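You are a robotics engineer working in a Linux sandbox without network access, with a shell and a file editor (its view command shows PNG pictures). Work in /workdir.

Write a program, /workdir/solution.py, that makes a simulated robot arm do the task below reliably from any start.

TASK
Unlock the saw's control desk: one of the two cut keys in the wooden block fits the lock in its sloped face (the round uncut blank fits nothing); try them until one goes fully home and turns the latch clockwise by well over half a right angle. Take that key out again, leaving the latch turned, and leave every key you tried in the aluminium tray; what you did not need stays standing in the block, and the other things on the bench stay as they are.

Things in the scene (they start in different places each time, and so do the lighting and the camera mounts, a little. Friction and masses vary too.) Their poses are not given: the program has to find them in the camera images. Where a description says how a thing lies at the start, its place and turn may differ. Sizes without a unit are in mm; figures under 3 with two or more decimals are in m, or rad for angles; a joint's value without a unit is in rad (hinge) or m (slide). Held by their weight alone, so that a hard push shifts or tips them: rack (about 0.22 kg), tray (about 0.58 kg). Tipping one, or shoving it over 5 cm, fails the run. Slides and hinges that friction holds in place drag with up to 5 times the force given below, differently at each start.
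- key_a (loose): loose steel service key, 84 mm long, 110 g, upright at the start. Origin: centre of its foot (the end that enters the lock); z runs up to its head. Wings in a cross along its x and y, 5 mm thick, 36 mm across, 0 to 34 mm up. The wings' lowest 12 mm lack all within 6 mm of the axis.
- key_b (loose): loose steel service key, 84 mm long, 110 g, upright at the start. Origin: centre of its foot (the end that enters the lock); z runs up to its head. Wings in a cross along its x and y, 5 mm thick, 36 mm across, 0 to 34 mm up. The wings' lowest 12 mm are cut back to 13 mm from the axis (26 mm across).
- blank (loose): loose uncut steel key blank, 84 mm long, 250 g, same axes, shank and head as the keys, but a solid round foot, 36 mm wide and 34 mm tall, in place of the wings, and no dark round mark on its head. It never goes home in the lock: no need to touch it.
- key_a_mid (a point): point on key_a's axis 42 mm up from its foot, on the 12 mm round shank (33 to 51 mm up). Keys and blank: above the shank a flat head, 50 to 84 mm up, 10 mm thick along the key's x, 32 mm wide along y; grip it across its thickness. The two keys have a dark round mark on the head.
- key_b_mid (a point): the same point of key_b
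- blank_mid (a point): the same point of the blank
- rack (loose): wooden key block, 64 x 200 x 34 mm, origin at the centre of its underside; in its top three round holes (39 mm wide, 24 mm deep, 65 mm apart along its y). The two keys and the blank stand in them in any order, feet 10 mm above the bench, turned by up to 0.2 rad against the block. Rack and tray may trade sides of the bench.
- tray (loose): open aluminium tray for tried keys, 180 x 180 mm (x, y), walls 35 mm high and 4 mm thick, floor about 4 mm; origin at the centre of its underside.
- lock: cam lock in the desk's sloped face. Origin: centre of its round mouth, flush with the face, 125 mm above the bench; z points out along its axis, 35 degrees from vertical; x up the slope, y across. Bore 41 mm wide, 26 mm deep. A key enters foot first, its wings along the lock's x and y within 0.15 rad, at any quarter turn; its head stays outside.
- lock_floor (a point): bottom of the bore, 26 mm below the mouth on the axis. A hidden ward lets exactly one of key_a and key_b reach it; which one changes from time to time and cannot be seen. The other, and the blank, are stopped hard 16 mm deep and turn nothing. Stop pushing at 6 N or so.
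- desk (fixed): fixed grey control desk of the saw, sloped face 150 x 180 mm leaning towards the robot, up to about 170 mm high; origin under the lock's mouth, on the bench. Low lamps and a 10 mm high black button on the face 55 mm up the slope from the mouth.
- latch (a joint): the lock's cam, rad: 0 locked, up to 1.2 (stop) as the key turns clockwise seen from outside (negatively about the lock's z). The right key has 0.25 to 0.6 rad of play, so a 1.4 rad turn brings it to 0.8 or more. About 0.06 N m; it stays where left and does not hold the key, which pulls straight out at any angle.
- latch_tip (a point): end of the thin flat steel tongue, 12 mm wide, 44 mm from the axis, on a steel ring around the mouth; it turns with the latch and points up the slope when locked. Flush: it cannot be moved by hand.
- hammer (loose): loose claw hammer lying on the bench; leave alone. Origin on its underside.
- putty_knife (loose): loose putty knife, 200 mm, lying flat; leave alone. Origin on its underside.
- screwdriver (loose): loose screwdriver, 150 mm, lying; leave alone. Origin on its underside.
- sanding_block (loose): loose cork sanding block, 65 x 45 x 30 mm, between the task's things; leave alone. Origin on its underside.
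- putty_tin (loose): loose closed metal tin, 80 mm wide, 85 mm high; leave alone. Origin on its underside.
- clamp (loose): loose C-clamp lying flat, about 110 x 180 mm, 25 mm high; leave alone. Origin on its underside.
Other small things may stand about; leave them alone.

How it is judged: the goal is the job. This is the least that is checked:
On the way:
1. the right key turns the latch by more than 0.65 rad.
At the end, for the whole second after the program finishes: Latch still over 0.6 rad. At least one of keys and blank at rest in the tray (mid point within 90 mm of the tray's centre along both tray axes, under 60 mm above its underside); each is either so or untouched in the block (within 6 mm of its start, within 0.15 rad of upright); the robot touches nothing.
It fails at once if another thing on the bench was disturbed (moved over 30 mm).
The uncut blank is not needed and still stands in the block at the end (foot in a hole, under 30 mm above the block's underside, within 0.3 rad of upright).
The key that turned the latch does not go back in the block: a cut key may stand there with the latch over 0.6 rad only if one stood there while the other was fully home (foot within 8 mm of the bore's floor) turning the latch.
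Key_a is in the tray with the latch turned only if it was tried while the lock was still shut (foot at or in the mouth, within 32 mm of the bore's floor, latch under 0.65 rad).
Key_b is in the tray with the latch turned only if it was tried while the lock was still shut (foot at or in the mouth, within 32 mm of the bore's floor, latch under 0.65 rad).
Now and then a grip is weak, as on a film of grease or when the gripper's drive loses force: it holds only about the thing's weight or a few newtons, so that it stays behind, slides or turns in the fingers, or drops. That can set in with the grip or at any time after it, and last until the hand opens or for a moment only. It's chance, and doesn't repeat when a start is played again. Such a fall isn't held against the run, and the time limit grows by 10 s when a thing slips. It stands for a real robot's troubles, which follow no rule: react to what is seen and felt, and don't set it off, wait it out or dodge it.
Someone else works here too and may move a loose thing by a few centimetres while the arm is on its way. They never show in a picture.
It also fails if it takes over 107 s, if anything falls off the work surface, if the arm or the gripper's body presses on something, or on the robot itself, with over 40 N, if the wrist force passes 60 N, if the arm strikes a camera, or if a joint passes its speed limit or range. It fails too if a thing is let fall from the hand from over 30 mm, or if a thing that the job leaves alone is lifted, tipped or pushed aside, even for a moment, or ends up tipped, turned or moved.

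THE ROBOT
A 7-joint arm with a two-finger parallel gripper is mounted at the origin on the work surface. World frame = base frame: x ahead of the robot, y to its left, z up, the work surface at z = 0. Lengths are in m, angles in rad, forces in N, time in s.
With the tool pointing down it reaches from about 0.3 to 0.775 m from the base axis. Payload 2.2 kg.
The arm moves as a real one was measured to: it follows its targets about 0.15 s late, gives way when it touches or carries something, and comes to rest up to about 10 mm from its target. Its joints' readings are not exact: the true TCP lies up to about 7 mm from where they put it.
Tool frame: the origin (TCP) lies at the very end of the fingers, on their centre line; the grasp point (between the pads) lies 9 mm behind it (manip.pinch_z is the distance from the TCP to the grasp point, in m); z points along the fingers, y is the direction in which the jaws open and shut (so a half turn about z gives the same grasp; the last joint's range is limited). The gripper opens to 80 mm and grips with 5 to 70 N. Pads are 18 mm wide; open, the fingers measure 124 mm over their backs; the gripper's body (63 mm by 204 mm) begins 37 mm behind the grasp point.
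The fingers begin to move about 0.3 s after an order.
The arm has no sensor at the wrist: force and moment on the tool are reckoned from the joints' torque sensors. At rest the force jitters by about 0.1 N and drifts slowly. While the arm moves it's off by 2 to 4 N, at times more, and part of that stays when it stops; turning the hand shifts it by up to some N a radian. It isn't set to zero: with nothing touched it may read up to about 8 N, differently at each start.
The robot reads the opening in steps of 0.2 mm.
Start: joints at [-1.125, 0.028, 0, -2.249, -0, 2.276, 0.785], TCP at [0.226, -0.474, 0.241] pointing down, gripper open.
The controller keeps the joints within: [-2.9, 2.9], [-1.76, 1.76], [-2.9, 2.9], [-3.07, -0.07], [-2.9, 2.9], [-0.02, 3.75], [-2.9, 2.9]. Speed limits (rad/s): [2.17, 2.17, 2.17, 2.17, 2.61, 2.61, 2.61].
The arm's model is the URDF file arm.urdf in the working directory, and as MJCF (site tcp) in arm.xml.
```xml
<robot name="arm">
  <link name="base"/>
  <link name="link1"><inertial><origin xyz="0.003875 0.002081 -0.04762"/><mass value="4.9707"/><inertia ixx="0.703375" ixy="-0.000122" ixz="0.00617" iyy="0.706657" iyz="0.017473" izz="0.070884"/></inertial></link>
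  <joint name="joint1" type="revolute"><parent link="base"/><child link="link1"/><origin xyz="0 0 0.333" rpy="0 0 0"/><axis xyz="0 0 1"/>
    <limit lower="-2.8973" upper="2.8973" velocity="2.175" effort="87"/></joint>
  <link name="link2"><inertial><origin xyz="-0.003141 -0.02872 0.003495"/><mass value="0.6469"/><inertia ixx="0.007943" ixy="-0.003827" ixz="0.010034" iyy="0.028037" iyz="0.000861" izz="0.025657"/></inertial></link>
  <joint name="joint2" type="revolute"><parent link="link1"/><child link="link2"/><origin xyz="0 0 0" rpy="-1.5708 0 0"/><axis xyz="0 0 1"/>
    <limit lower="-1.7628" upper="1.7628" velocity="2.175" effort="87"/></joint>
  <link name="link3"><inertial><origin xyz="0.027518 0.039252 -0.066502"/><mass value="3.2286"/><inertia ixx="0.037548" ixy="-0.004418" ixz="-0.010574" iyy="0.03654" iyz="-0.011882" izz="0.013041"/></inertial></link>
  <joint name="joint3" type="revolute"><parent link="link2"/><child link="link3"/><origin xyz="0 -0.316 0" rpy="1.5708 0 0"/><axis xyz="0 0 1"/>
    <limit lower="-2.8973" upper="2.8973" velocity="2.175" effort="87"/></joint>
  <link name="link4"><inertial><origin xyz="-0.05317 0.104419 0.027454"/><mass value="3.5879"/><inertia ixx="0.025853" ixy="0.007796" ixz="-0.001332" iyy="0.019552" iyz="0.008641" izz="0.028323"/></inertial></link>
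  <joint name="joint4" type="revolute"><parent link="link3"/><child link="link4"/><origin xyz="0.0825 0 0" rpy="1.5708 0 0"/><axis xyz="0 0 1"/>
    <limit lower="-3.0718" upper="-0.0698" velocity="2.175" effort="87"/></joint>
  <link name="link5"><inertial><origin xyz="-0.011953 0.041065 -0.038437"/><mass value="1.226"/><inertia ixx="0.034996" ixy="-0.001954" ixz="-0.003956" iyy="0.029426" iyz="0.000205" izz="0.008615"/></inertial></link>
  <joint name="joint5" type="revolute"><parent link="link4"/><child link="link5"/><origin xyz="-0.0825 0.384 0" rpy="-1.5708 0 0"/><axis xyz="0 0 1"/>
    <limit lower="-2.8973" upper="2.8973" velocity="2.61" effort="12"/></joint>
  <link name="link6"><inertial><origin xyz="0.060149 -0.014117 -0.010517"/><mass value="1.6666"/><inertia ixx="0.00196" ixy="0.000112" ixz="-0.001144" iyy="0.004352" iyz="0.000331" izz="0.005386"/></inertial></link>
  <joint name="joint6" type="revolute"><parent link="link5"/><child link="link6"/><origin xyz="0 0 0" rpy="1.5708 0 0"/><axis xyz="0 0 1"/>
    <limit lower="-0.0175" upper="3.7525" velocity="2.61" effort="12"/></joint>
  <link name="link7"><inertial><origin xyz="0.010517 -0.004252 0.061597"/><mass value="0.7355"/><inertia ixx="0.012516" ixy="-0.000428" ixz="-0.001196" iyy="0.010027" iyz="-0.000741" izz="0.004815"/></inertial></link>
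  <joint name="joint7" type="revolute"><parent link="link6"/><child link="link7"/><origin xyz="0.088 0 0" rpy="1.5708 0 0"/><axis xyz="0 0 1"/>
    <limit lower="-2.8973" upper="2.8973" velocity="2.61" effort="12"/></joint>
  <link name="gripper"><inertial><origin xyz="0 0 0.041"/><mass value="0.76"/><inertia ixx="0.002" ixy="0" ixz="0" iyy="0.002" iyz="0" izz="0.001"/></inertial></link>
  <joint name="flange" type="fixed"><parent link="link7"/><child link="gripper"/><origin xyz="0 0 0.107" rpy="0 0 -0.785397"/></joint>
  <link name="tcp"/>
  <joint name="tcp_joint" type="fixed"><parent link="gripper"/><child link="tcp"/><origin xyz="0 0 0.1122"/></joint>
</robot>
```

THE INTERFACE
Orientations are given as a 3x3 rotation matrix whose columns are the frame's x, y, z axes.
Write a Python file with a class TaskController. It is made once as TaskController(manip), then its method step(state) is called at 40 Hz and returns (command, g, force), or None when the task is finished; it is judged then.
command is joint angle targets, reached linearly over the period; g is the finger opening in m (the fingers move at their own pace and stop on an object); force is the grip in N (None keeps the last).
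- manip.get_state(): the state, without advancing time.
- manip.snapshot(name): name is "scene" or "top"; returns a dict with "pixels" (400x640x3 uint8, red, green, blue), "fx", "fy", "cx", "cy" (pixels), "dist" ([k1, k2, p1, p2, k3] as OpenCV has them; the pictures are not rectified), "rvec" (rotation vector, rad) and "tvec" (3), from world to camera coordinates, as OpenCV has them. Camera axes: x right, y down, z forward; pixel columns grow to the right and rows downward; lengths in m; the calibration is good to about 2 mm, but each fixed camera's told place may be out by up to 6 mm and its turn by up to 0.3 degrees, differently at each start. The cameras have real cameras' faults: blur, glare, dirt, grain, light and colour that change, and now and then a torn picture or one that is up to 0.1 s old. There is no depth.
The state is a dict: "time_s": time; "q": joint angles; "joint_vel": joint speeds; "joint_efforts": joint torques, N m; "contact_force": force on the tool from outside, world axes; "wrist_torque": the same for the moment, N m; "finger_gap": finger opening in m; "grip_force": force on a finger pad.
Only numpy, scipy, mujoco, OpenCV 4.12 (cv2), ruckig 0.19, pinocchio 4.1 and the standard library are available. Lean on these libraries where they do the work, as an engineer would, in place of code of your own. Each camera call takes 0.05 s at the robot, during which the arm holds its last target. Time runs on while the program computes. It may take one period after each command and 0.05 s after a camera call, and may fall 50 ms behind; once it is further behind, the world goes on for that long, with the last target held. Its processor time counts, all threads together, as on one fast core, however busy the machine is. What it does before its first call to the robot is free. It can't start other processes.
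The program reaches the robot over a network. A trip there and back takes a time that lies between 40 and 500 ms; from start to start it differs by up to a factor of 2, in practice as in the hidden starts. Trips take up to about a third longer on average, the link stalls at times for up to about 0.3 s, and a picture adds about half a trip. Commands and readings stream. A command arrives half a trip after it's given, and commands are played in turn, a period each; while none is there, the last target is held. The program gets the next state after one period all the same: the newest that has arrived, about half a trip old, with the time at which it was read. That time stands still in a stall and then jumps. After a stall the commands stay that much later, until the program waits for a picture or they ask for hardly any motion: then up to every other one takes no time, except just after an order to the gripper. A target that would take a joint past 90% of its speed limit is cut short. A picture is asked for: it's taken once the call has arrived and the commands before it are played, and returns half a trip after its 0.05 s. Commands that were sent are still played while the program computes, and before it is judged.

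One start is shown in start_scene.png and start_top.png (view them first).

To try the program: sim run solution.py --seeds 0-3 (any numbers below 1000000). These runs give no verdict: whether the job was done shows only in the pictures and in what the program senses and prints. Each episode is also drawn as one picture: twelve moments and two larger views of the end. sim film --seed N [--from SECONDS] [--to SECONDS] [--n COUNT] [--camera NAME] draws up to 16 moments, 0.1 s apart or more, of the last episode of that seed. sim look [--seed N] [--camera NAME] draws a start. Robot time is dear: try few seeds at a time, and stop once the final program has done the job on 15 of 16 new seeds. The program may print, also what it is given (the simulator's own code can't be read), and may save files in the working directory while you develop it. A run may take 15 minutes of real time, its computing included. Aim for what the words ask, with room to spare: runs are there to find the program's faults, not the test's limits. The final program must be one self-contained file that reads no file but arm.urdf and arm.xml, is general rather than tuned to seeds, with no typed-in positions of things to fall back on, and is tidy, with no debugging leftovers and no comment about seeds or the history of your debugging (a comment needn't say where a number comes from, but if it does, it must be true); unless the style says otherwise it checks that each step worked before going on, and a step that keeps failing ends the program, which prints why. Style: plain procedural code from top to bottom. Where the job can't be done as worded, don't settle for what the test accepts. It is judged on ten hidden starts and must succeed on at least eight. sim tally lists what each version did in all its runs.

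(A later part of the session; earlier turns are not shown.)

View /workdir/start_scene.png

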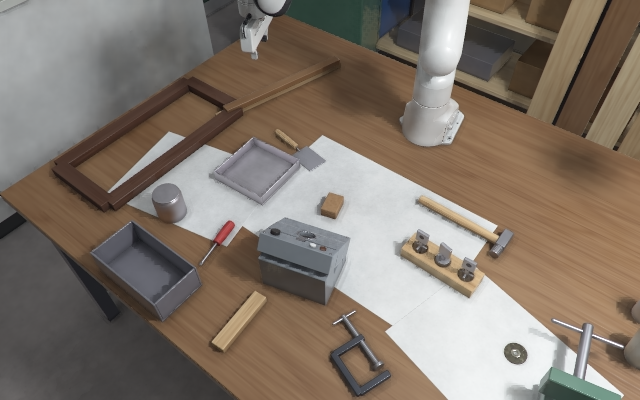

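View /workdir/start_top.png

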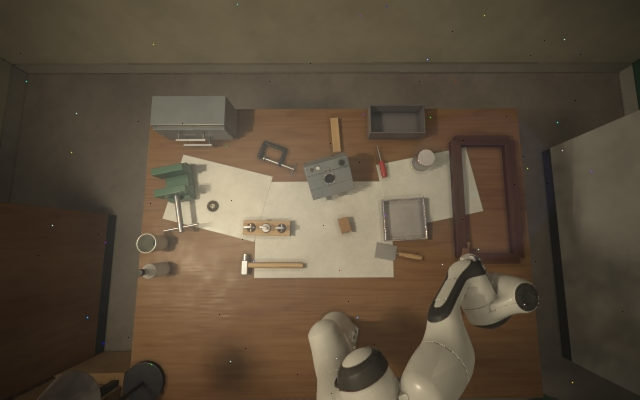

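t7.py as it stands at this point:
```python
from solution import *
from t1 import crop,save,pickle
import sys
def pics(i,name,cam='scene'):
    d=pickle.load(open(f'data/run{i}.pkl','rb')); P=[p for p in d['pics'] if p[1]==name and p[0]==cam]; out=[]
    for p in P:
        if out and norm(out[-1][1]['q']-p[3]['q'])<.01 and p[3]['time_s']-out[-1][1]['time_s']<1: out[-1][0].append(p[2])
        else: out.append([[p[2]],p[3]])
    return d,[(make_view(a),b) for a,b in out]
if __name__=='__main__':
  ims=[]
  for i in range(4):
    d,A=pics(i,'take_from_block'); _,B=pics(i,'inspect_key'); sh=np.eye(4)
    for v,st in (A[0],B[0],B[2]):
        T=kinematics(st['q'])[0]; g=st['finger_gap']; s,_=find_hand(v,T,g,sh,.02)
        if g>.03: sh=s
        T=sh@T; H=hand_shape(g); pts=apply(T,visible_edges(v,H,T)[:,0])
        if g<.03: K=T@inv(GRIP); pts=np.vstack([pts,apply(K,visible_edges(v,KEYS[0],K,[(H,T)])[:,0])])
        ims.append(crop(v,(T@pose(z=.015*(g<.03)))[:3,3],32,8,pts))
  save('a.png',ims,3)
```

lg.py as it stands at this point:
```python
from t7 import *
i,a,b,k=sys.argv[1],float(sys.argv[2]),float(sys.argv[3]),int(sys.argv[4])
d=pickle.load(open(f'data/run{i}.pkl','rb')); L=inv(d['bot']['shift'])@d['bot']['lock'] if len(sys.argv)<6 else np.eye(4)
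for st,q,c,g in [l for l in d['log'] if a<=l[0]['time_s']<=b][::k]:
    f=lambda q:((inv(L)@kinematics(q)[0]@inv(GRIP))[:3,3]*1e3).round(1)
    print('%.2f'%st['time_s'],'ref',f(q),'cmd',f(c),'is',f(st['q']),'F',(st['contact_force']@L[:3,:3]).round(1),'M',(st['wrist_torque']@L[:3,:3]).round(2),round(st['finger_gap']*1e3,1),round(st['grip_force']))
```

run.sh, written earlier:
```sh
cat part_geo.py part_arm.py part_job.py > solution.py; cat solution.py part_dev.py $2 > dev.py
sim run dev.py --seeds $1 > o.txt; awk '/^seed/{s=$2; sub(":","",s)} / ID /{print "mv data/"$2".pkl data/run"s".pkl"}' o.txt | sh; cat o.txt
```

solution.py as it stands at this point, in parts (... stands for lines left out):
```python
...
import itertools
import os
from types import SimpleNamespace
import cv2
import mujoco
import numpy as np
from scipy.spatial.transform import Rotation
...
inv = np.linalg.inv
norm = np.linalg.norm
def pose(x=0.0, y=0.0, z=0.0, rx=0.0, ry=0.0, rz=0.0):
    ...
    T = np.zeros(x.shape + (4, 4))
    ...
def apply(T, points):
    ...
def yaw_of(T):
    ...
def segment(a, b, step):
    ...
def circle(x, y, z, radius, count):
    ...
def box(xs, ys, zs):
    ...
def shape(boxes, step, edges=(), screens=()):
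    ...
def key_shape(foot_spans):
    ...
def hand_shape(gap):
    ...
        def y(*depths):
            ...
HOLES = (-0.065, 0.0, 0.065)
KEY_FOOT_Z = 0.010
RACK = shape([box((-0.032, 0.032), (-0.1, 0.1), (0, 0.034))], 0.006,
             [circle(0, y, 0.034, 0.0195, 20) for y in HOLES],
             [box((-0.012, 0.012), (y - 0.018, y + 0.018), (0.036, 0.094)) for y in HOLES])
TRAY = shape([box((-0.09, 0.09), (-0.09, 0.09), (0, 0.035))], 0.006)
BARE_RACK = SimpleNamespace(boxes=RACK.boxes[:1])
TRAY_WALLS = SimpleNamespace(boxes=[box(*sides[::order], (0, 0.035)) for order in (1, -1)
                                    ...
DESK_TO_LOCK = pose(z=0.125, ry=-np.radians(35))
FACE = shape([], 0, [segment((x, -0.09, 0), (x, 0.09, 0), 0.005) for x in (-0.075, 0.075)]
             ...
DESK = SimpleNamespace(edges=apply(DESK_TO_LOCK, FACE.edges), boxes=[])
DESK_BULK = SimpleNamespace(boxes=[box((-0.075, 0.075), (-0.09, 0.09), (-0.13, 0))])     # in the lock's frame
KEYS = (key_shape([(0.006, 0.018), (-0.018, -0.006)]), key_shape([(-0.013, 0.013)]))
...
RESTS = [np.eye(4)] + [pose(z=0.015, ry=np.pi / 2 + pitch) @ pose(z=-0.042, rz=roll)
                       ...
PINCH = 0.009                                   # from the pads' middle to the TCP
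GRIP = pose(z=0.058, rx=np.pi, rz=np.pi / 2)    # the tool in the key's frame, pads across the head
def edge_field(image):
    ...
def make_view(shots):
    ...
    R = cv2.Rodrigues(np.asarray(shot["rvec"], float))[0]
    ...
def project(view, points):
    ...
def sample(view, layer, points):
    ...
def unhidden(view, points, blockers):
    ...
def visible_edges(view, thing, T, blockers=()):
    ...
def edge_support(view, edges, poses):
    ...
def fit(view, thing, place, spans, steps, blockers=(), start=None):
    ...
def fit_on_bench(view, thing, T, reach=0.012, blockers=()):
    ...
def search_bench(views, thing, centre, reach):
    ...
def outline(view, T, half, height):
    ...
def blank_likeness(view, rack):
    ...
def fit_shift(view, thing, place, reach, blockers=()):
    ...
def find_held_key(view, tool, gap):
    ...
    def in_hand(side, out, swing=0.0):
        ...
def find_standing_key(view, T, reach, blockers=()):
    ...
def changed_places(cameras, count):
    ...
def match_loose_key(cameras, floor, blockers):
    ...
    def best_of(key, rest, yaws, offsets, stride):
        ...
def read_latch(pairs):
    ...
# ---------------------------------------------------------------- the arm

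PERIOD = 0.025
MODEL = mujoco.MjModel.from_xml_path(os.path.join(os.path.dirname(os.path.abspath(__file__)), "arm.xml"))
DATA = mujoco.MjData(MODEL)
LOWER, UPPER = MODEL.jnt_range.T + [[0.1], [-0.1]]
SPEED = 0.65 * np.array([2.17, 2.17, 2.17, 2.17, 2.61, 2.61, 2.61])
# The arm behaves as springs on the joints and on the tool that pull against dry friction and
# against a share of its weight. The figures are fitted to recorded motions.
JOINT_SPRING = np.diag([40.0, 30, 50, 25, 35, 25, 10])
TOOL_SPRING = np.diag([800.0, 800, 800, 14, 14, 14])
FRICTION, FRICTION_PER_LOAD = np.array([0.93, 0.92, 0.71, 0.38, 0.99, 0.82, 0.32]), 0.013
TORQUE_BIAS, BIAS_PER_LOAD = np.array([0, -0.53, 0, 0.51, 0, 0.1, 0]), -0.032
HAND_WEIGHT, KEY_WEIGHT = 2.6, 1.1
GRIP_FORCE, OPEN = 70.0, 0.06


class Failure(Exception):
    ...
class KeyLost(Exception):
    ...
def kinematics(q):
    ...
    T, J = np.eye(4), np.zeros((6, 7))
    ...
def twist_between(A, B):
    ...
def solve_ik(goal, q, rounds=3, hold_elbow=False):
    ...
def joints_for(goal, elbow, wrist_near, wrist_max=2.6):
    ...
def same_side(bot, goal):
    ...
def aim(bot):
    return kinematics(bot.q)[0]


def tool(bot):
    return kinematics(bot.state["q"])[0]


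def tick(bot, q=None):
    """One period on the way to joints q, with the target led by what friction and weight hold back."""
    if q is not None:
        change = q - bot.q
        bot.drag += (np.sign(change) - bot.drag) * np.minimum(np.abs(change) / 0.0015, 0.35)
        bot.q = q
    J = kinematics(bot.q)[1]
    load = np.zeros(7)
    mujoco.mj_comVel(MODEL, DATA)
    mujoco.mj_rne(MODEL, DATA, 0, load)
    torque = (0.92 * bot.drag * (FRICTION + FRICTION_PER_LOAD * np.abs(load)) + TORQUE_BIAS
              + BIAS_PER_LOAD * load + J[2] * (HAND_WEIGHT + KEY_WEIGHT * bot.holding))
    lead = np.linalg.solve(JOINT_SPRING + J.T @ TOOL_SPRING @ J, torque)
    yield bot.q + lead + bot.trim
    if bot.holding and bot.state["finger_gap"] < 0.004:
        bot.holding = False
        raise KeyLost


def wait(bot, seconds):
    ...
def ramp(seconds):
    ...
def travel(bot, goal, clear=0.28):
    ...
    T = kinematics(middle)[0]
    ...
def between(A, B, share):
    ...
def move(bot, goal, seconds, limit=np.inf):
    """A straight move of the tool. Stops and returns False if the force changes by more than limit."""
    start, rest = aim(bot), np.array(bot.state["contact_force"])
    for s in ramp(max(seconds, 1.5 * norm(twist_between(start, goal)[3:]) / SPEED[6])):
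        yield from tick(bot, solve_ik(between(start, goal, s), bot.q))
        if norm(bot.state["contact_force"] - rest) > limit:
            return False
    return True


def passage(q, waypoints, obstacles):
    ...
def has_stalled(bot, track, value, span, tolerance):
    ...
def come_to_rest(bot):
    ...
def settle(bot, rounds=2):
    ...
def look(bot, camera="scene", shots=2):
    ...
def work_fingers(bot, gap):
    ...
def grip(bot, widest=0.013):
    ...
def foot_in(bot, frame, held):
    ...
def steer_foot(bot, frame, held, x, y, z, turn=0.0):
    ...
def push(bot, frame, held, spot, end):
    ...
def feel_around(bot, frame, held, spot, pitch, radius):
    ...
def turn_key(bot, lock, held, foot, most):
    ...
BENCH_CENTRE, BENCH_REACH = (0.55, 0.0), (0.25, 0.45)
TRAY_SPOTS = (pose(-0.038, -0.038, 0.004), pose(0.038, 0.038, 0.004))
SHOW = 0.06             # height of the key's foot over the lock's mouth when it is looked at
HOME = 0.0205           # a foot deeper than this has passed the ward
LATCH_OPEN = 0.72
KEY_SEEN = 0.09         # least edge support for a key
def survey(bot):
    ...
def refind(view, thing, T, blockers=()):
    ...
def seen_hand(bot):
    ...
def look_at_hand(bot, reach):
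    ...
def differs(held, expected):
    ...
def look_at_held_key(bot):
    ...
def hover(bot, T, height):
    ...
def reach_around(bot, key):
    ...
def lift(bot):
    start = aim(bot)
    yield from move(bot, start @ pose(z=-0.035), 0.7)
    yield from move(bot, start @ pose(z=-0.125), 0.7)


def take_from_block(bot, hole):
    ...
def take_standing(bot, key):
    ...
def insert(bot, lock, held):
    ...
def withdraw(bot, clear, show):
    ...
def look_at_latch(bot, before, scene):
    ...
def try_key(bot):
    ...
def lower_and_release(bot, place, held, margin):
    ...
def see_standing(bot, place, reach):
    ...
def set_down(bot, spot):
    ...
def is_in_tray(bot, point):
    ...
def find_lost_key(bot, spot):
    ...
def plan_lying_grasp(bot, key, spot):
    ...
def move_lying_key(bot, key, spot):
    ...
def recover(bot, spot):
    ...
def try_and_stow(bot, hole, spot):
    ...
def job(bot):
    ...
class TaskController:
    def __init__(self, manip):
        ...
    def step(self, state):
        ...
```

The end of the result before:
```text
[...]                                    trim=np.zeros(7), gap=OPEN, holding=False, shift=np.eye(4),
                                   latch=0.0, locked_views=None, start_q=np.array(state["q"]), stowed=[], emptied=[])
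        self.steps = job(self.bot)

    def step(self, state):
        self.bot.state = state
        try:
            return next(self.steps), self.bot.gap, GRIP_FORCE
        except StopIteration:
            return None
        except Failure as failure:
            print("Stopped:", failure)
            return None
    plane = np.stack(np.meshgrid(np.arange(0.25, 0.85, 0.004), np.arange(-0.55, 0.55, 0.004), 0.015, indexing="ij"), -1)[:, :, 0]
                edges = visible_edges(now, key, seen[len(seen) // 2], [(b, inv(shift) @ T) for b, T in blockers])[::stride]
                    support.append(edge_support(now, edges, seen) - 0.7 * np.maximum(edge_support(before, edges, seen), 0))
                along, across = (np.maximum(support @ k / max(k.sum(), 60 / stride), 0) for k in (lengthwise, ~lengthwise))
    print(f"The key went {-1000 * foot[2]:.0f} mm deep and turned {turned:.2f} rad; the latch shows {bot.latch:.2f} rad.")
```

```bash
cd /workdir; cat > t15.py <<'E'
from t7 import *
for i in map(int,sys.argv[1:]):
    d,S0=pics(i,'survey'); R=d['bot']['rack']; v0=S0[0][0]; R0=fit_on_bench(v0,RACK,R)[0]
    last=[p for p in d['pics'] if p[0]=='scene'][-2:]; v1=make_view([p[2] for p in last]); R1=fit_on_bench(v1,RACK,R0)[0]
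    log=d['log']; g=np.array([l[0]['finger_gap'] for l in log]); o=''
    for n in np.where((g[1:]<.0105)&(g[:-1]>=.0105))[0]:
        P=np.array([(kinematics(l[0]['q'])[0]@inv(GRIP))[:3,3] for l in log[n:n+70]]); P=(P-P[0])@R0[:3,:3]; P=P[P[:,2]<.024]; o+=f' lift x[{P[:,0].min()*1e3:.1f},{P[:,0].max()*1e3:.1f}] y[{P[:,1].min()*1e3:.1f},{P[:,1].max()*1e3:.1f}]'
    print(i,R0[1,3].round(2),[(((R1-R0)@[0,y,0,1])[:2]*1e3).round(1).tolist() for y in HOLES],o)
E
python t15.py 2 3 4 5 6 7 8 12 13 15
```

```text
2 0.31 [[0.8, 0.2], [2.2, 0.6], [3.6, 0.9]]  lift x[0.0,7.3] y[-1.5,0.3] lift x[0.0,7.7] y[-2.7,0.1] lift x[0.0,7.6] y[-2.9,0.1]
3 -0.25 [[0.4, -1.1], [1.2, -1.1], [1.9, -1.1]]  lift x[0.0,5.0] y[-2.5,0.0] lift x[0.0,5.6] y[-3.5,0.0]
4 0.3 [[1.2, 0.4], [0.7, 0.2], [0.2, 0.1]]  lift x[0.0,7.1] y[-2.8,0.0]
5 -0.31 [[0.2, -0.0], [0.0, 0.0], [-0.2, 0.0]]  lift x[0.0,6.5] y[-2.2,0.0] lift x[0.0,4.4] y[-1.7,0.0]
6 0.34 [[2.2, 0.4], [2.7, 0.4], [3.2, 0.3]]  lift x[0.0,7.7] y[0.0,2.3] lift x[0.0,6.2] y[-0.2,2.2]
7 0.3 [[3.4, 0.6], [4.8, 0.8], [6.3, 1.0]]  lift x[0.0,6.5] y[-1.3,0.4] lift x[0.0,8.3] y[-0.8,0.4]
8 0.32 [[2.7, -0.3], [1.5, -0.2], [0.3, -0.0]]  lift x[0.0,6.3] y[0.0,1.8] lift x[0.0,4.1] y[-2.5,0.0]
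12 0.33 [[4.6, 0.2], [3.4, 0.3], [2.2, 0.3]]  lift x[0.0,6.1] y[0.0,1.5] lift x[0.0,7.7] y[0.0,1.3]
13 0.31 [[5.4, 0.3], [4.2, 0.4], [3.0, 0.5]]  lift x[0.0,6.7] y[-0.0,1.5] lift x[0.0,7.9] y[0.0,1.6]
15 0.22 [[6.9, -0.2], [7.2, -0.3], [7.4, -0.3]]  lift x[-0.2,6.2] y[0.0,1.6] lift x[-82.1,0.0] y[-171.9,25.1] lift x[-0.0,20.8] y[-2.4,0.0] lift x[0.0,7.5] y[-3.4,0.0] lift x[0.0,8.5] y[-1.2,0.0]
```

```bash
cd /workdir; python lg.py 13 8.3 10.4 3 w; cat > t16.py <<'E'
from t7 import *
import solution as S
m=mujoco.MjModel.from_xml_path('arm.xml'); m.opt.timestep=.005; m.dof_solimp[:]=[.99,.999,.001,.5,2]; m.dof_solref[:]=[.01,1]
Kq=np.array([40,30,50,25,35,25,10.]); Dq=np.array([4,6,5,5,3,2,1.])
def plant(gen_f,q0,fs=1):
    d=mujoco.MjData(m); d.qpos[:]=q0; m.dof_damping[:]=Dq*1.24; J=np.zeros((6,7)); Kx=np.r_[[800]*3,[13.6]*3]; Dx=np.r_[[37]*3,[2]*3]*.96
    bot=SimpleNamespace(q=q0.copy(),trim=np.zeros(7),drag=np.zeros(7),holding=False,mark=0,state=dict(q=q0,time_s=0,contact_force=np.zeros(3),finger_gap=.01)); C=[q0]*10; out=[]
    for c in gen_f(bot):
        C.append(c)
        for k in range(5):
            ci=C[-10]+(C[-9]-C[-10])*(k+1)/5
            m.dof_frictionloss[:]=fs*(np.array([.928,.923,.708,.375,.991,.825,.325])+.0133*abs(d.qfrc_bias))
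            mujoco.mj_step1(m,d); mujoco.mj_jac(m,d,J[:3],J[3:],d.xpos[-1],m.nbody-1); e=ci-d.qpos
            d.qfrc_applied[:]=Kq*e+J.T@(Kx*(J@e)-Dx*(J@d.qvel))+d.qfrc_bias*1.032-np.array([-.036,-.526,-.05,.51,0,.1,-.025])
            mujoco.mj_jacSite(m,d,J[:3],J[3:],0); d.qfrc_applied-=J[2]*(2.58+1.08*bot.holding); mujoco.mj_step2(m,d)
        bot.state=dict(bot.state,q=d.qpos.copy(),time_s=d.time)
        if bot.mark: out.append((kinematics(d.qpos)[0]@inv(GRIP))[:3,3])
    return np.array(out)
if __name__=='__main__':
  for x,y in ((.54,.31),(.45,.25),(.52,-.27),(.57,.39)):
    for fs in (.8,1,1.2):
        K=pose(x,y,.01)
        def g(bot):
            bot.shift=np.eye(4); yield from reach_around(bot,K); bot.holding=True; yield from wait(bot,.3); bot.mark=1; yield from wait(bot,.05); yield from lift(bot); yield from wait(bot,.4)
        P=plant(g,joints_for(pose(z=.09)@K@GRIP,0,-.5),fs); e=P[0]-K[:3,3]; P=P-P[0]; n=(P[:,2]<.024).sum(); P=P[:n]*1e3
        print(x,y,fs,(e*1e3).round(1),'x',P[:,0].min().round(1),P[:,0].max().round(1),'y',P[:,1].min().round(1),P[:,1].max().round(1),n/40)
E
python t16.py
```

```text
8.31 ref [543.1 310.4  10. ] cmd [551.5 313.    6.7] is [542.9 310.2  10. ] F [3.3 1.6 1.3] M [-0.21  0.03  0.44] 60.0 0
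8.38 ref [543.1 310.4  10. ] cmd [551.5 313.    6.7] is [542.9 310.2  10. ] F [3.3 1.6 1.3] M [-0.21  0.04  0.45] 60.0 0
8.46 ref [543.1 310.4  10. ] cmd [551.5 313.    6.7] is [542.9 310.2  10. ] F [3.4 1.6 1.3] M [-0.21  0.03  0.45] 60.0 0
8.53 ref [543.1 310.4  10. ] cmd [551.5 313.    6.7] is [542.9 310.2  10. ] F [3.3 1.6 1.3] M [-0.21  0.03  0.45] 57.9 0
8.61 ref [543.1 310.4  10. ] cmd [551.5 313.    6.7] is [542.9 310.2  10. ] F [3.2 1.6 1.2] M [-0.21  0.04  0.46] 51.6 0
8.68 ref [543.1 310.4  10. ] cmd [551.5 313.    6.7] is [542.9 310.2  10. ] F [3.4 1.7 1.4] M [-0.21  0.03  0.45] 44.4 0
8.76 ref [543.1 310.4  10. ] cmd [551.5 313.    6.7] is [542.9 310.2  10. ] F [3.2 1.5 1.4] M [-0.21  0.04  0.46] 36.8 0
8.83 ref [543.1 310.4  10. ] cmd [551.5 313.    6.7] is [542.9 310.2  10. ] F [3.3 1.6 1.3] M [-0.21  0.02  0.45] 29.4 0
8.91 ref [543.1 310.4  10. ] cmd [551.5 313.    6.7] is [542.9 310.2  10. ] F [3.2 1.6 1.5] M [-0.21  0.04  0.46] 21.8 0
8.98 ref [543.1 310.4  10. ] cmd [551.5 313.    6.7] is [542.9 310.2  10. ] F [3.6 1.6 1.2] M [-0.24 -0.05  0.46] 14.4 0
9.06 ref [543.1 310.4  10. ] cmd [551.5 313.    6.7] is [543.3 310.3  10.2] F [3.9 1.8 0.5] M [-0.16 -0.08  0.48] 9.7 70
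9.13 ref [543.1 310.4  10. ] cmd [551.5 313.    6.7] is [543.3 310.3  10.1] F [3.  1.6 1.6] M [-0.23  0.03  0.44] 9.7 70
9.20 ref [543.1 310.4  10.1] cmd [550.9 312.6   9.2] is [543.3 310.3  10.1] F [2.9 1.5 1.4] M [-0.21  0.05  0.42] 9.7 70
9.28 ref [543.1 310.4  11.9] cmd [547.  310.6  15.3] is [543.3 310.3  10.1] F [3.  1.4 1.4] M [-0.22  0.05  0.43] 9.7 70
9.36 ref [543.1 310.4  15.5] cmd [545.1 310.2  20.1] is [543.3 310.3  10.1] F [3.  1.5 1.3] M [-0.21  0.04  0.43] 9.7 70
9.43 ref [543.1 310.4  20.2] cmd [544.4 310.3  25.3] is [543.3 310.3  10.1] F [2.9 1.2 1.3] M [-0.2   0.05  0.42] 9.7 70
9.51 ref [543.1 310.4  25.6] cmd [544.1 310.3  30.8] is [543.4 310.4  10.2] F [ 2.9  1.6 -0.3] M [-0.18  0.03  0.41] 9.7 70
9.58 ref [543.1 310.4  31.2] cmd [544.  310.3  36.5] is [544.  310.7  10.7] F [ 2.9  1.3 -0.3] M [-0.19  0.04  0.43] 9.7 70
9.66 ref [543.1 310.4  36.5] cmd [544.  310.3  41.8] is [545.  311.1  12.1] F [ 3.7  1.7 -0.5] M [-0.21  0.04  0.52] 9.7 70
9.73 ref [543.1 310.4  40.9] cmd [544.  310.3  46.2] is [546.6 311.4  15.3] F [ 3.3  1.  -0.2] M [-0.46  0.24  0.56] 9.7 70
9.81 ref [543.1 310.4  43.9] cmd [544.  310.3  49.2] is [548.  311.2  20. ] F [ 2.2  1.3 -0.7] M [-0.19  0.3   0.46] 9.7 70
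9.88 ref [543.1 310.4  45. ] cmd [543.9 310.3  50.3] is [549.1 311.   26. ] F [2.3 2.4 0.3] M [-0.29  0.33  0.46] 9.7 70
9.96 ref [543.1 310.4  47.9] cmd [543.9 310.3  53.2] is [549.8 310.8  32.5] F [1.8 2.  0.1] M [-0.21  0.32  0.39] 9.7 70
10.03 ref [543.1 310.4  55.6] cmd [543.9 310.3  60.9] is [550.5 310.9  38.7] F [ 2.8  1.9 -0.2] M [-0.11  0.02  0.39] 9.7 70
10.11 ref [543.1 310.4  66.9] cmd [544.4 310.6  72.2] is [551.2 310.8  43.6] F [2.8 1.5 0.5] M [-0.18  0.02  0.36] 9.7 70
10.18 ref [543.1 310.4  80.4] cmd [545.3 311.2  85.7] is [551.1 310.6  46.3] F [ 2.2  2.1 -0.7] M [-0.04  0.02  0.29] 9.7 70
10.26 ref [543.1 310.4  94.8] cmd [545.5 311.4 100.1] is [550.8 310.4  47.5] F [ 2.4  2.3 -1.4] M [-0.06  0.05  0.34] 9.7 70
10.32 ref [543.1 310.4 108.8] cmd [545.5 311.5 114.1] is [550.9 310.4  49.7] F [ 2.2  2.9 -2.7] M [0.   0.05 0.3 ] 9.7 70
0.54 0.31 0.8 [ 0.3  0.2 -0.9] x 0.0 3.7 y 0.0 2.1 0.7
0.54 0.31 1 [-0.3 -0.1 -0.5] x 0.0 6.4 y 0.0 3.7 0.725
0.54 0.31 1.2 [-0.7 -0.4 -0.3] x 0.0 8.5 y 0.0 4.9 0.75
0.45 0.25 0.8 [ 0.5  0.3 -1.3] x 0.0 3.6 y 0.0 2.0 0.7
0.45 0.25 1 [ 0.   0.  -0.4] x 0.0 6.1 y 0.0 3.4 0.725
0.45 0.25 1.2 [-0.5 -0.3 -0.1] x 0.0 8.5 y 0.0 4.7 0.75
0.52 -0.27 0.8 [ 0.4 -0.2 -1.1] x 0.0 3.7 y -1.9 0.0 0.7
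0.52 -0.27 1 [-0.2  0.1 -0.4] x 0.0 6.5 y -3.3 0.0 0.725
0.52 -0.27 1.2 [-0.6  0.4 -0.2] x 0.0 8.7 y -4.5 0.0 0.75
0.57 0.39 0.8 [ 0.1  0.1 -0.8] x 0.0 3.8 y 0.0 2.6 0.7
0.57 0.39 1 [-0.5 -0.3 -0.5] x 0.0 6.3 y 0.0 4.3 0.725
0.57 0.39 1.2 [-0.7 -0.4 -0.4] x 0.0 7.9 y 0.0 5.4 0.725
```

```bash
cd /workdir; python - <<'E'
s=open('part_arm.py').read()
s=s.replace("FRICTION, FRICTION_PER_LOAD =","JOINT_DAMPER = np.diag([5.0, 7.4, 6.2, 6.2, 3.7, 2.5, 1.2])\nTOOL_DAMPER = np.diag([36.0, 36, 36, 2, 2, 2])\nFRICTION, FRICTION_PER_LOAD =")
s=s.replace("behaves as springs on the joints and on the tool that pull against dry friction and\n# against","behaves as springs and dampers on the joints and on the tool that pull against dry friction\n# and against")
s=s.replace('''def tick(bot, q=None):
    """One period on the way to joints q, with the target led by what friction and weight hold back."""
    if q is not None:
        change = q - bot.q
        bot.drag += (np.sign(change) - bot.drag) * np.minimum(np.abs(change) / 0.0015, 0.35)
        bot.q = q
''','''def tick(bot, q=None, straight=False):
    """One period on the way to joints q, with the target led by what friction and weight hold back.

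    With straight it is led by the damping too, which would otherwise bend the path."""
    change = np.zeros(7) if q is None else q - bot.q
    bot.drag += (np.sign(change) - bot.drag) * np.minimum(np.abs(change) / 0.0015, 0.35)
    bot.q = bot.q + change
''').replace('''    lead = np.linalg.solve(JOINT_SPRING''','''    if straight:
        torque += (JOINT_DAMPER + J.T @ TOOL_DAMPER @ J) @ change / PERIOD
    lead = np.linalg.solve(JOINT_SPRING''').replace("yield from tick(bot, solve_ik(between(start, goal, s), bot.q))","yield from tick(bot, solve_ik(between(start, goal, s), bot.q), straight=True)")
open('part_arm.py','w').write(s)
E
cat part_geo.py part_arm.py part_job.py > solution.py; python t16.py; sed -i 's/pose(z=-0.035), 0.7)/pose(z=-0.035), 1.2)/' solution.py; python t16.py
```

```text
0.54 0.31 0.8 [ 1.3  0.8 -1. ] x 0.0 1.7 y 0.0 1.0 0.6
0.54 0.31 1 [ 0.3  0.2 -1. ] x 0.0 4.6 y 0.0 2.7 0.625
0.54 0.31 1.2 [-0.3 -0.1 -0.1] x 0.0 7.0 y 0.0 4.0 0.65
0.45 0.25 0.8 [ 1.5  0.9 -0.5] x 0.0 1.3 y 0.0 0.7 0.6
0.45 0.25 1 [ 1.   0.6 -1.5] x 0.0 3.5 y 0.0 2.0 0.6
0.45 0.25 1.2 [ 0.1  0.1 -0.7] x 0.0 6.4 y 0.0 3.6 0.65
0.52 -0.27 0.8 [ 1.6 -0.8 -0.7] x 0.0 1.4 y -0.7 0.0 0.6
0.52 -0.27 1 [ 0.4 -0.2 -1.2] x 0.0 4.6 y -2.4 0.0 0.625
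0.52 -0.27 1.2 [-0.1  0.1 -0.3] x 0.0 7.0 y -3.6 0.0 0.65
0.57 0.39 0.8 [ 1.1  0.8 -1.2] x 0.0 1.9 y 0.0 1.3 0.6
0.57 0.39 1 [ 0.   0.  -0.6] x 0.0 4.8 y 0.0 3.3 0.65
0.57 0.39 1.2 [-0.6 -0.4 -0. ] x 0.0 7.1 y 0.0 4.9 0.65
0.54 0.31 0.8 [ 1.3  0.8 -1. ] x -1.0 1.6 y -0.6 0.9 0.85
0.54 0.31 1 [ 0.3  0.2 -1. ] x 0.0 4.0 y 0.0 2.3 0.925
0.54 0.31 1.2 [-0.3 -0.1 -0.1] x 0.0 6.4 y 0.0 3.7 0.975
0.45 0.25 0.8 [ 1.5  0.9 -0.5] x -1.6 1.3 y -0.9 0.7 0.825
0.45 0.25 1 [ 1.   0.6 -1.5] x 0.0 3.3 y 0.0 1.8 0.85
0.45 0.25 1.2 [ 0.1  0.1 -0.7] x 0.0 5.6 y 0.0 3.1 0.95
0.52 -0.27 0.8 [ 1.6 -0.8 -0.7] x -1.5 1.3 y -0.7 0.8 0.85
0.52 -0.27 1 [ 0.4 -0.2 -1.2] x 0.0 4.0 y -2.1 0.0 0.9
0.52 -0.27 1.2 [-0.1  0.1 -0.3] x 0.0 6.2 y -3.2 0.0 0.95
0.57 0.39 0.8 [ 1.1  0.8 -1.2] x -0.3 1.8 y -0.2 1.2 0.85
0.57 0.39 1 [ 0.   0.  -0.6] x 0.0 4.1 y 0.0 2.8 0.925
0.57 0.39 1.2 [-0.6 -0.4 -0. ] x 0.0 6.9 y 0.0 4.7 0.975
```

```bash
cd /workdir && wc -l part_*.py && cat part_arm.py && cat t16.py && cat t15.py && cat run.sh
```

```bash
cd /workdir && cat part_job.py
```

```bash
cd /workdir && cat part_geo.py; cat part_dev.py; cat lg.py
```

```text
  288 part_arm.py
   24 part_dev.py
  354 part_geo.py
  420 part_job.py
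 1086 total


# ---------------------------------------------------------------- the arm

PERIOD = 0.025
MODEL = mujoco.MjModel.from_xml_path(os.path.join(os.path.dirname(os.path.abspath(__file__)), "arm.xml"))
DATA = mujoco.MjData(MODEL)
LOWER, UPPER = MODEL.jnt_range.T + [[0.1], [-0.1]]
SPEED = 0.65 * np.array([2.17, 2.17, 2.17, 2.17, 2.61, 2.61, 2.61])
# The arm behaves as springs and dampers on the joints and on the tool that pull against dry friction
# and against a share of its weight. The figures are fitted to recorded motions.
JOINT_SPRING = np.diag([40.0, 30, 50, 25, 35, 25, 10])
TOOL_SPRING = np.diag([800.0, 800, 800, 14, 14, 14])
JOINT_DAMPER = np.diag([5.0, 7.4, 6.2, 6.2, 3.7, 2.5, 1.2])
TOOL_DAMPER = np.diag([36.0, 36, 36, 2, 2, 2])
FRICTION, FRICTION_PER_LOAD = np.array([0.93, 0.92, 0.71, 0.38, 0.99, 0.82, 0.32]), 0.013
TORQUE_BIAS, BIAS_PER_LOAD = np.array([0, -0.53, 0, 0.51, 0, 0.1, 0]), -0.032
HAND_WEIGHT, KEY_WEIGHT = 2.6, 1.1
GRIP_FORCE, OPEN = 70.0, 0.06


class Failure(Exception):
    """A step that cannot be done; ends the program."""


class KeyLost(Exception):
    """The fingers have closed on nothing."""


def kinematics(q):
    DATA.qpos[:] = q
    mujoco.mj_kinematics(MODEL, DATA)
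    mujoco.mj_comPos(MODEL, DATA)
    T, J = np.eye(4), np.zeros((6, 7))
    T[:3, :3], T[:3, 3] = DATA.site_xmat[0].reshape(3, 3), DATA.site_xpos[0]
    mujoco.mj_jacSite(MODEL, DATA, J[:3], J[3:], 0)
    return T, J


def twist_between(A, B):
    return np.r_[B[:3, 3] - A[:3, 3], cv2.Rodrigues(B[:3, :3] @ A[:3, :3].T)[0].ravel()]


def solve_ik(goal, q, rounds=3, hold_elbow=False):
    for _ in range(rounds):
        T, J = kinematics(q)
        if hold_elbow:
            J[:, 2] = 0
        step = J.T @ np.linalg.solve(J @ J.T + 1e-4 * np.eye(6), twist_between(T, goal))
        q = q + step / max(1, 4 * np.abs(step).max())
    return q


def joints_for(goal, elbow, wrist_near, wrist_max=2.6):
    """Joints for the goal or its half turn about the fingers, whichever keeps the last joint near wrist_near."""
    heading = np.arctan2(goal[1, 3], goal[0, 3])
    seed = np.array([heading - elbow, 0.5, elbow, -2.1, -1.2 * elbow, 2.5, 0.0])
    seed[6] += twist_between(np.eye(4), inv(kinematics(seed)[0]) @ goal)[5]
    q = solve_ik(goal, seed, 40, hold_elbow=True)
    wrists = q[6] + np.pi * np.arange(-2, 3)
    wrists = wrists[(wrists > -2.6) & (wrists < wrist_max)]
    error = norm(twist_between(kinematics(q)[0], goal))
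    q[6] = wrists[np.abs(wrists - wrist_near).argmin()]
    if error > 1e-3 or (q < LOWER).any() or (q > UPPER).any():
        raise Failure(f"cannot reach {goal[:3, 3].round(3)}")
    return q


def same_side(bot, goal):
    """The tool goal or its half turn about the fingers, whichever is nearer to the present pose."""
    return goal if goal[:3, 0] @ aim(bot)[:3, 0] > 0 else goal @ pose(rz=np.pi)


def aim(bot):
    return kinematics(bot.q)[0]


def tool(bot):
    return kinematics(bot.state["q"])[0]


def tick(bot, q=None, straight=False):
    """One period on the way to joints q, with the target led by what friction and weight hold back.

    With straight it is led by the damping too, which would otherwise bend the path."""
    change = np.zeros(7) if q is None else q - bot.q
    bot.drag += (np.sign(change) - bot.drag) * np.minimum(np.abs(change) / 0.0015, 0.35)
    bot.q = bot.q + change
    J = kinematics(bot.q)[1]
    load = np.zeros(7)
    mujoco.mj_comVel(MODEL, DATA)
    mujoco.mj_rne(MODEL, DATA, 0, load)
    torque = (0.92 * bot.drag * (FRICTION + FRICTION_PER_LOAD * np.abs(load)) + TORQUE_BIAS
              + BIAS_PER_LOAD * load + J[2] * (HAND_WEIGHT + KEY_WEIGHT * bot.holding))
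    if straight:
        torque += (JOINT_DAMPER + J.T @ TOOL_DAMPER @ J) @ change / PERIOD
    lead = np.linalg.solve(JOINT_SPRING + J.T @ TOOL_SPRING @ J, torque)
    yield bot.q + lead + bot.trim
    if bot.holding and bot.state["finger_gap"] < 0.004:
        bot.holding = False
        raise KeyLost


def wait(bot, seconds):
    for _ in range(round(seconds / PERIOD)):
        yield from tick(bot)


def ramp(seconds):
    t = np.linspace(0, 1, max(2, round(seconds / PERIOD)) + 1)[1:]
    return t * t * (3 - 2 * t)


def travel(bot, goal, clear=0.28):
    """A move in joint space, arched so that the TCP passes the middle at least at height clear."""
    start, trim = bot.q, bot.trim
    middle = (start + goal) / 2
    T = kinematics(middle)[0]
    arch = solve_ik(pose(z=max(0, clear - T[2, 3])) @ T, middle, 10, hold_elbow=True) - middle
    seconds = max(0.8, 1.5 * ((np.abs(goal - start) + 2 * np.abs(arch)) / SPEED).max())
    for s in ramp(seconds):
        bot.trim = trim * (1 - s)
        yield from tick(bot, start + s * (goal - start) + 4 * s * (1 - s) * arch)


def between(A, B, share):
    twist, T = share * twist_between(A, B), A.copy()
    T[:3, 3] += twist[:3]
    T[:3, :3] = cv2.Rodrigues(twist[3:])[0] @ A[:3, :3]
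    return T


def move(bot, goal, seconds, limit=np.inf):
    """A straight move of the tool. Stops and returns False if the force changes by more than limit."""
    start, rest = aim(bot), np.array(bot.state["contact_force"])
    for s in ramp(max(seconds, 1.5 * norm(twist_between(start, goal)[3:]) / SPEED[6])):
        yield from tick(bot, solve_ik(between(start, goal, s), bot.q), straight=True)
        if norm(bot.state["contact_force"] - rest) > limit:
            return False
    return True


def passage(q, waypoints, obstacles):
    """The joints after straight moves from q through the waypoints, or None if out of reach or blocked."""
    hand = np.array([*itertools.product((-0.009, 0.009), (-0.038, 0.038), (0, -0.03)),
                     *itertools.product((-0.02, 0.02), np.linspace(-0.102, 0.102, 9), (-0.046, -0.08, -0.115)),
                     *itertools.product((-0.05, 0, 0.05), (-0.05, 0, 0.05), (-0.13, -0.2, -0.27))])
    for goal in waypoints:
        start = kinematics(q)[0]
        for share in np.linspace(0.1, 1, 10):
            T = between(start, goal, share)
            before, q = q, solve_ik(T, q, 5)
            if (norm(twist_between(kinematics(q)[0], T)) > 0.003 or np.abs(q - before).max() > 0.45
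                    or (q < LOWER).any() or (q > UPPER).any()):
                return None
            for thing, place in obstacles:
                points = apply(inv(place) @ T, hand)
                if any(((points > low - 0.006) & (points < high + 0.006)).all(1).any() for low, high in thing.boxes):
                    return None
    return q


def has_stalled(bot, track, value, span, tolerance):
    """Add a reading to the track, and tell whether it has stayed within tolerance for the last span seconds."""
    now = bot.state["time_s"]
    track.append((now, value))
    earlier = [v for t, v in track if t < now - span]
    return bool(earlier) and norm(value - earlier[-1]) < tolerance


def come_to_rest(bot):
    """Wait until the readings, which lag behind the commands, show the hand standing still."""
    track = []
    for count in range(80):
        yield from tick(bot)
        if has_stalled(bot, track, tool(bot)[:3, 3], 0.12, 0.0003) and count >= 13:
            return


def settle(bot, rounds=2):
    """Come to rest, and trim the target until the tool is where it is meant to be."""
    yield from come_to_rest(bot)
    for _ in range(rounds):
        if norm((tool(bot) - aim(bot))[:3, 3]) < 0.0015:
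            break
        bot.trim = np.clip(bot.trim + bot.q - bot.state["q"], -0.03, 0.03)
        yield from wait(bot, 0.45)


def look(bot, camera="scene", shots=2):
    view = make_view([bot.manip.snapshot(camera) for _ in range(shots)])
    bot.state = bot.manip.get_state()
    return view


def work_fingers(bot, gap):
    """Order an opening and wait until the fingers have moved and stopped."""
    before, track = bot.state["finger_gap"], []
    bot.holding, bot.gap = False, gap
    for _ in range(90):
        yield from tick(bot)
        now = bot.state["finger_gap"]
        stalled = has_stalled(bot, track, now, 0.15, 0.0005)
        if abs(now - gap) < 0.002 or (stalled and abs(now - before) > 0.003):
            break
    return now


def grip(bot, widest=0.013):
    """Close the fingers. True if they firmly hold something no wider than widest; else they open again."""
    opening = bot.gap
    gap = yield from work_fingers(bot, 0.0)
    bot.holding = 0.008 < gap < widest and bot.state["grip_force"] > GRIP_FORCE / 2
    bot.held = inv(GRIP)
    if not bot.holding:
        yield from work_fingers(bot, opening)
    return bot.holding


def foot_in(bot, frame, held):
    return (inv(frame) @ tool(bot) @ held)[:3, 3]


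def steer_foot(bot, frame, held, x, y, z, turn=0.0):
    yield from tick(bot, solve_ik(frame @ pose(x, y, z, rz=turn) @ inv(held), bot.q))


def push(bot, frame, held, spot, end):
    """Move the held key's foot down the frame's z at spot (x, y) until it is stopped or gets to end.

    The target never leads the foot by much, so that the arm's own spring limits the force."""
    level = (inv(frame) @ aim(bot) @ held)[2, 3]
    lead, track = 0.004, []
    for count in range(400):
        foot = foot_in(bot, frame, held)
        force = (bot.state["contact_force"] - bot.rest) @ frame[:3, 2]
        if foot[2] < end:
            break
        if has_stalled(bot, track, foot[2], 0.2, 0.0003) and count > 20:
            if force > 3.0 or lead > 0.009:
                break
            lead += 0.0002
        if foot[2] > 0.002:
            aside = frame[:3, :2] @ (spot - foot[:2])
            bot.trim = bot.trim + 1.3 * PERIOD * np.linalg.pinv(kinematics(bot.q)[1])[:, :3] @ aside
        level = max(level - 0.02 * PERIOD, min(level, foot[2] - lead))
        yield from steer_foot(bot, frame, held, *spot, level)
    return foot


def feel_around(bot, frame, held, spot, pitch, radius):
    """Slide the lightly pressed foot round spot in a widening spiral that gives way to the walls it meets.

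    Returns the best spot to push at next, whether the foot sank there, and how far it could range."""
    top = foot_in(bot, frame, held)[2]
    centre, angle, r, track = np.array(spot), 0.0, 0.0, []
    while angle < 2 * np.pi * (radius / pitch + 0.9):
        angle += PERIOD * min(6.0, 0.024 / max(r, 1e-6))
        r = min(radius, 0.002 * angle, 0.001 + pitch * angle / (2 * np.pi))
        foot = foot_in(bot, frame, held)
        if foot[2] < top - 0.002:
            return foot[:2], True, np.inf
        track.append(foot[:2])
        force = (bot.state["contact_force"] - bot.rest) @ frame[:3, :2]
        centre += 0.001 * PERIOD * force * max(0, 1 - 2.0 / (norm(force) + 1e-9))
        yield from steer_foot(bot, frame, held, *(centre + r * np.array([np.cos(angle), np.sin(angle)])), top - 0.004)
    middle, ranged = cv2.minEnclosingCircle(np.float32(track) * 1000)
    return np.array(middle) / 1000, False, ranged / 1000


def turn_key(bot, lock, held, foot, most):
    """Turn clockwise: briskly while the latch's stop is out of reach, then on with little lead until it is met.

    The aim follows the foot, so that the bore guides the key. Returns the angle turned and the foot's place."""
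    centre, track = foot[:2].copy(), []
    brisk = (most - 0.2) * ramp(1.7)
    for count in range(len(brisk) + 110):
        now = inv(lock) @ tool(bot) @ held
        turned = -yaw_of(now)
        if count < len(brisk):
            angle = brisk[count]
        else:
            angle = max(angle, min(angle + 0.4 * PERIOD, turned + 0.06))
            if turned > most or (has_stalled(bot, track, turned, 0.25, 0.005) and len(track) > 20):
                break
        centre += 1.5 * PERIOD * (now[:2, 3] - centre)
        yield from steer_foot(bot, lock, held, *centre, foot[2] - 0.0025, -angle)
    return turned, now[:3, 3]
from t7 import *
import solution as S
m=mujoco.MjModel.from_xml_path('arm.xml'); m.opt.timestep=.005; m.dof_solimp[:]=[.99,.999,.001,.5,2]; m.dof_solref[:]=[.01,1]
Kq=np.array([40,30,50,25,35,25,10.]); Dq=np.array([4,6,5,5,3,2,1.])
def plant(gen_f,q0,fs=1):
    d=mujoco.MjData(m); d.qpos[:]=q0; m.dof_damping[:]=Dq*1.24; J=np.zeros((6,7)); Kx=np.r_[[800]*3,[13.6]*3]; Dx=np.r_[[37]*3,[2]*3]*.96
    bot=SimpleNamespace(q=q0.copy(),trim=np.zeros(7),drag=np.zeros(7),holding=False,mark=0,state=dict(q=q0,time_s=0,contact_force=np.zeros(3),finger_gap=.01)); C=[q0]*10; out=[]
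    for c in gen_f(bot):
        C.append(c)
        for k in range(5):
            ci=C[-10]+(C[-9]-C[-10])*(k+1)/5
            m.dof_frictionloss[:]=fs*(np.array([.928,.923,.708,.375,.991,.825,.325])+.0133*abs(d.qfrc_bias))
            mujoco.mj_step1(m,d); mujoco.mj_jac(m,d,J[:3],J[3:],d.xpos[-1],m.nbody-1); e=ci-d.qpos
            d.qfrc_applied[:]=Kq*e+J.T@(Kx*(J@e)-Dx*(J@d.qvel))+d.qfrc_bias*1.032-np.array([-.036,-.526,-.05,.51,0,.1,-.025])
            mujoco.mj_jacSite(m,d,J[:3],J[3:],0); d.qfrc_applied-=J[2]*(2.58+1.08*bot.holding); mujoco.mj_step2(m,d)
        bot.state=dict(bot.state,q=d.qpos.copy(),time_s=d.time)
        if bot.mark: out.append((kinematics(d.qpos)[0]@inv(GRIP))[:3,3])
    return np.array(out)
if __name__=='__main__':
  for x,y in ((.54,.31),(.45,.25),(.52,-.27),(.57,.39)):
    for fs in (.8,1,1.2):
        K=pose(x,y,.01)
        def g(bot):
            bot.shift=np.eye(4); yield from reach_around(bot,K); bot.holding=True; yield from wait(bot,.3); bot.mark=1; yield from wait(bot,.05); yield from lift(bot); yield from wait(bot,.4)
        P=plant(g,joints_for(pose(z=.09)@K@GRIP,0,-.5),fs); e=P[0]-K[:3,3]; P=P-P[0]; n=(P[:,2]<.024).sum(); P=P[:n]*1e3
        print(x,y,fs,(e*1e3).round(1),'x',P[:,0].min().round(1),P[:,0].max().round(1),'y',P[:,1].min().round(1),P[:,1].max().round(1),n/40)
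from t7 import *
for i in map(int,sys.argv[1:]):
    d,S0=pics(i,'survey'); R=d['bot']['rack']; v0=S0[0][0]; R0=fit_on_bench(v0,RACK,R)[0]
    last=[p for p in d['pics'] if p[0]=='scene'][-2:]; v1=make_view([p[2] for p in last]); R1=fit_on_bench(v1,RACK,R0)[0]
    log=d['log']; g=np.array([l[0]['finger_gap'] for l in log]); o=''
    for n in np.where((g[1:]<.0105)&(g[:-1]>=.0105))[0]:
        P=np.array([(kinematics(l[0]['q'])[0]@inv(GRIP))[:3,3] for l in log[n:n+70]]); P=(P-P[0])@R0[:3,:3]; P=P[P[:,2]<.024]; o+=f' lift x[{P[:,0].min()*1e3:.1f},{P[:,0].max()*1e3:.1f}] y[{P[:,1].min()*1e3:.1f},{P[:,1].max()*1e3:.1f}]'
    print(i,R0[1,3].round(2),[(((R1-R0)@[0,y,0,1])[:2]*1e3).round(1).tolist() for y in HOLES],o)
cat part_geo.py part_arm.py part_job.py > solution.py; cat solution.py part_dev.py $2 > dev.py
sim run dev.py --seeds $1 > o.txt; awk '/^seed/{s=$2; sub(":","",s)} / ID /{print "mv data/"$2".pkl data/run"s".pkl"}' o.txt | sh; cat o.txt
```

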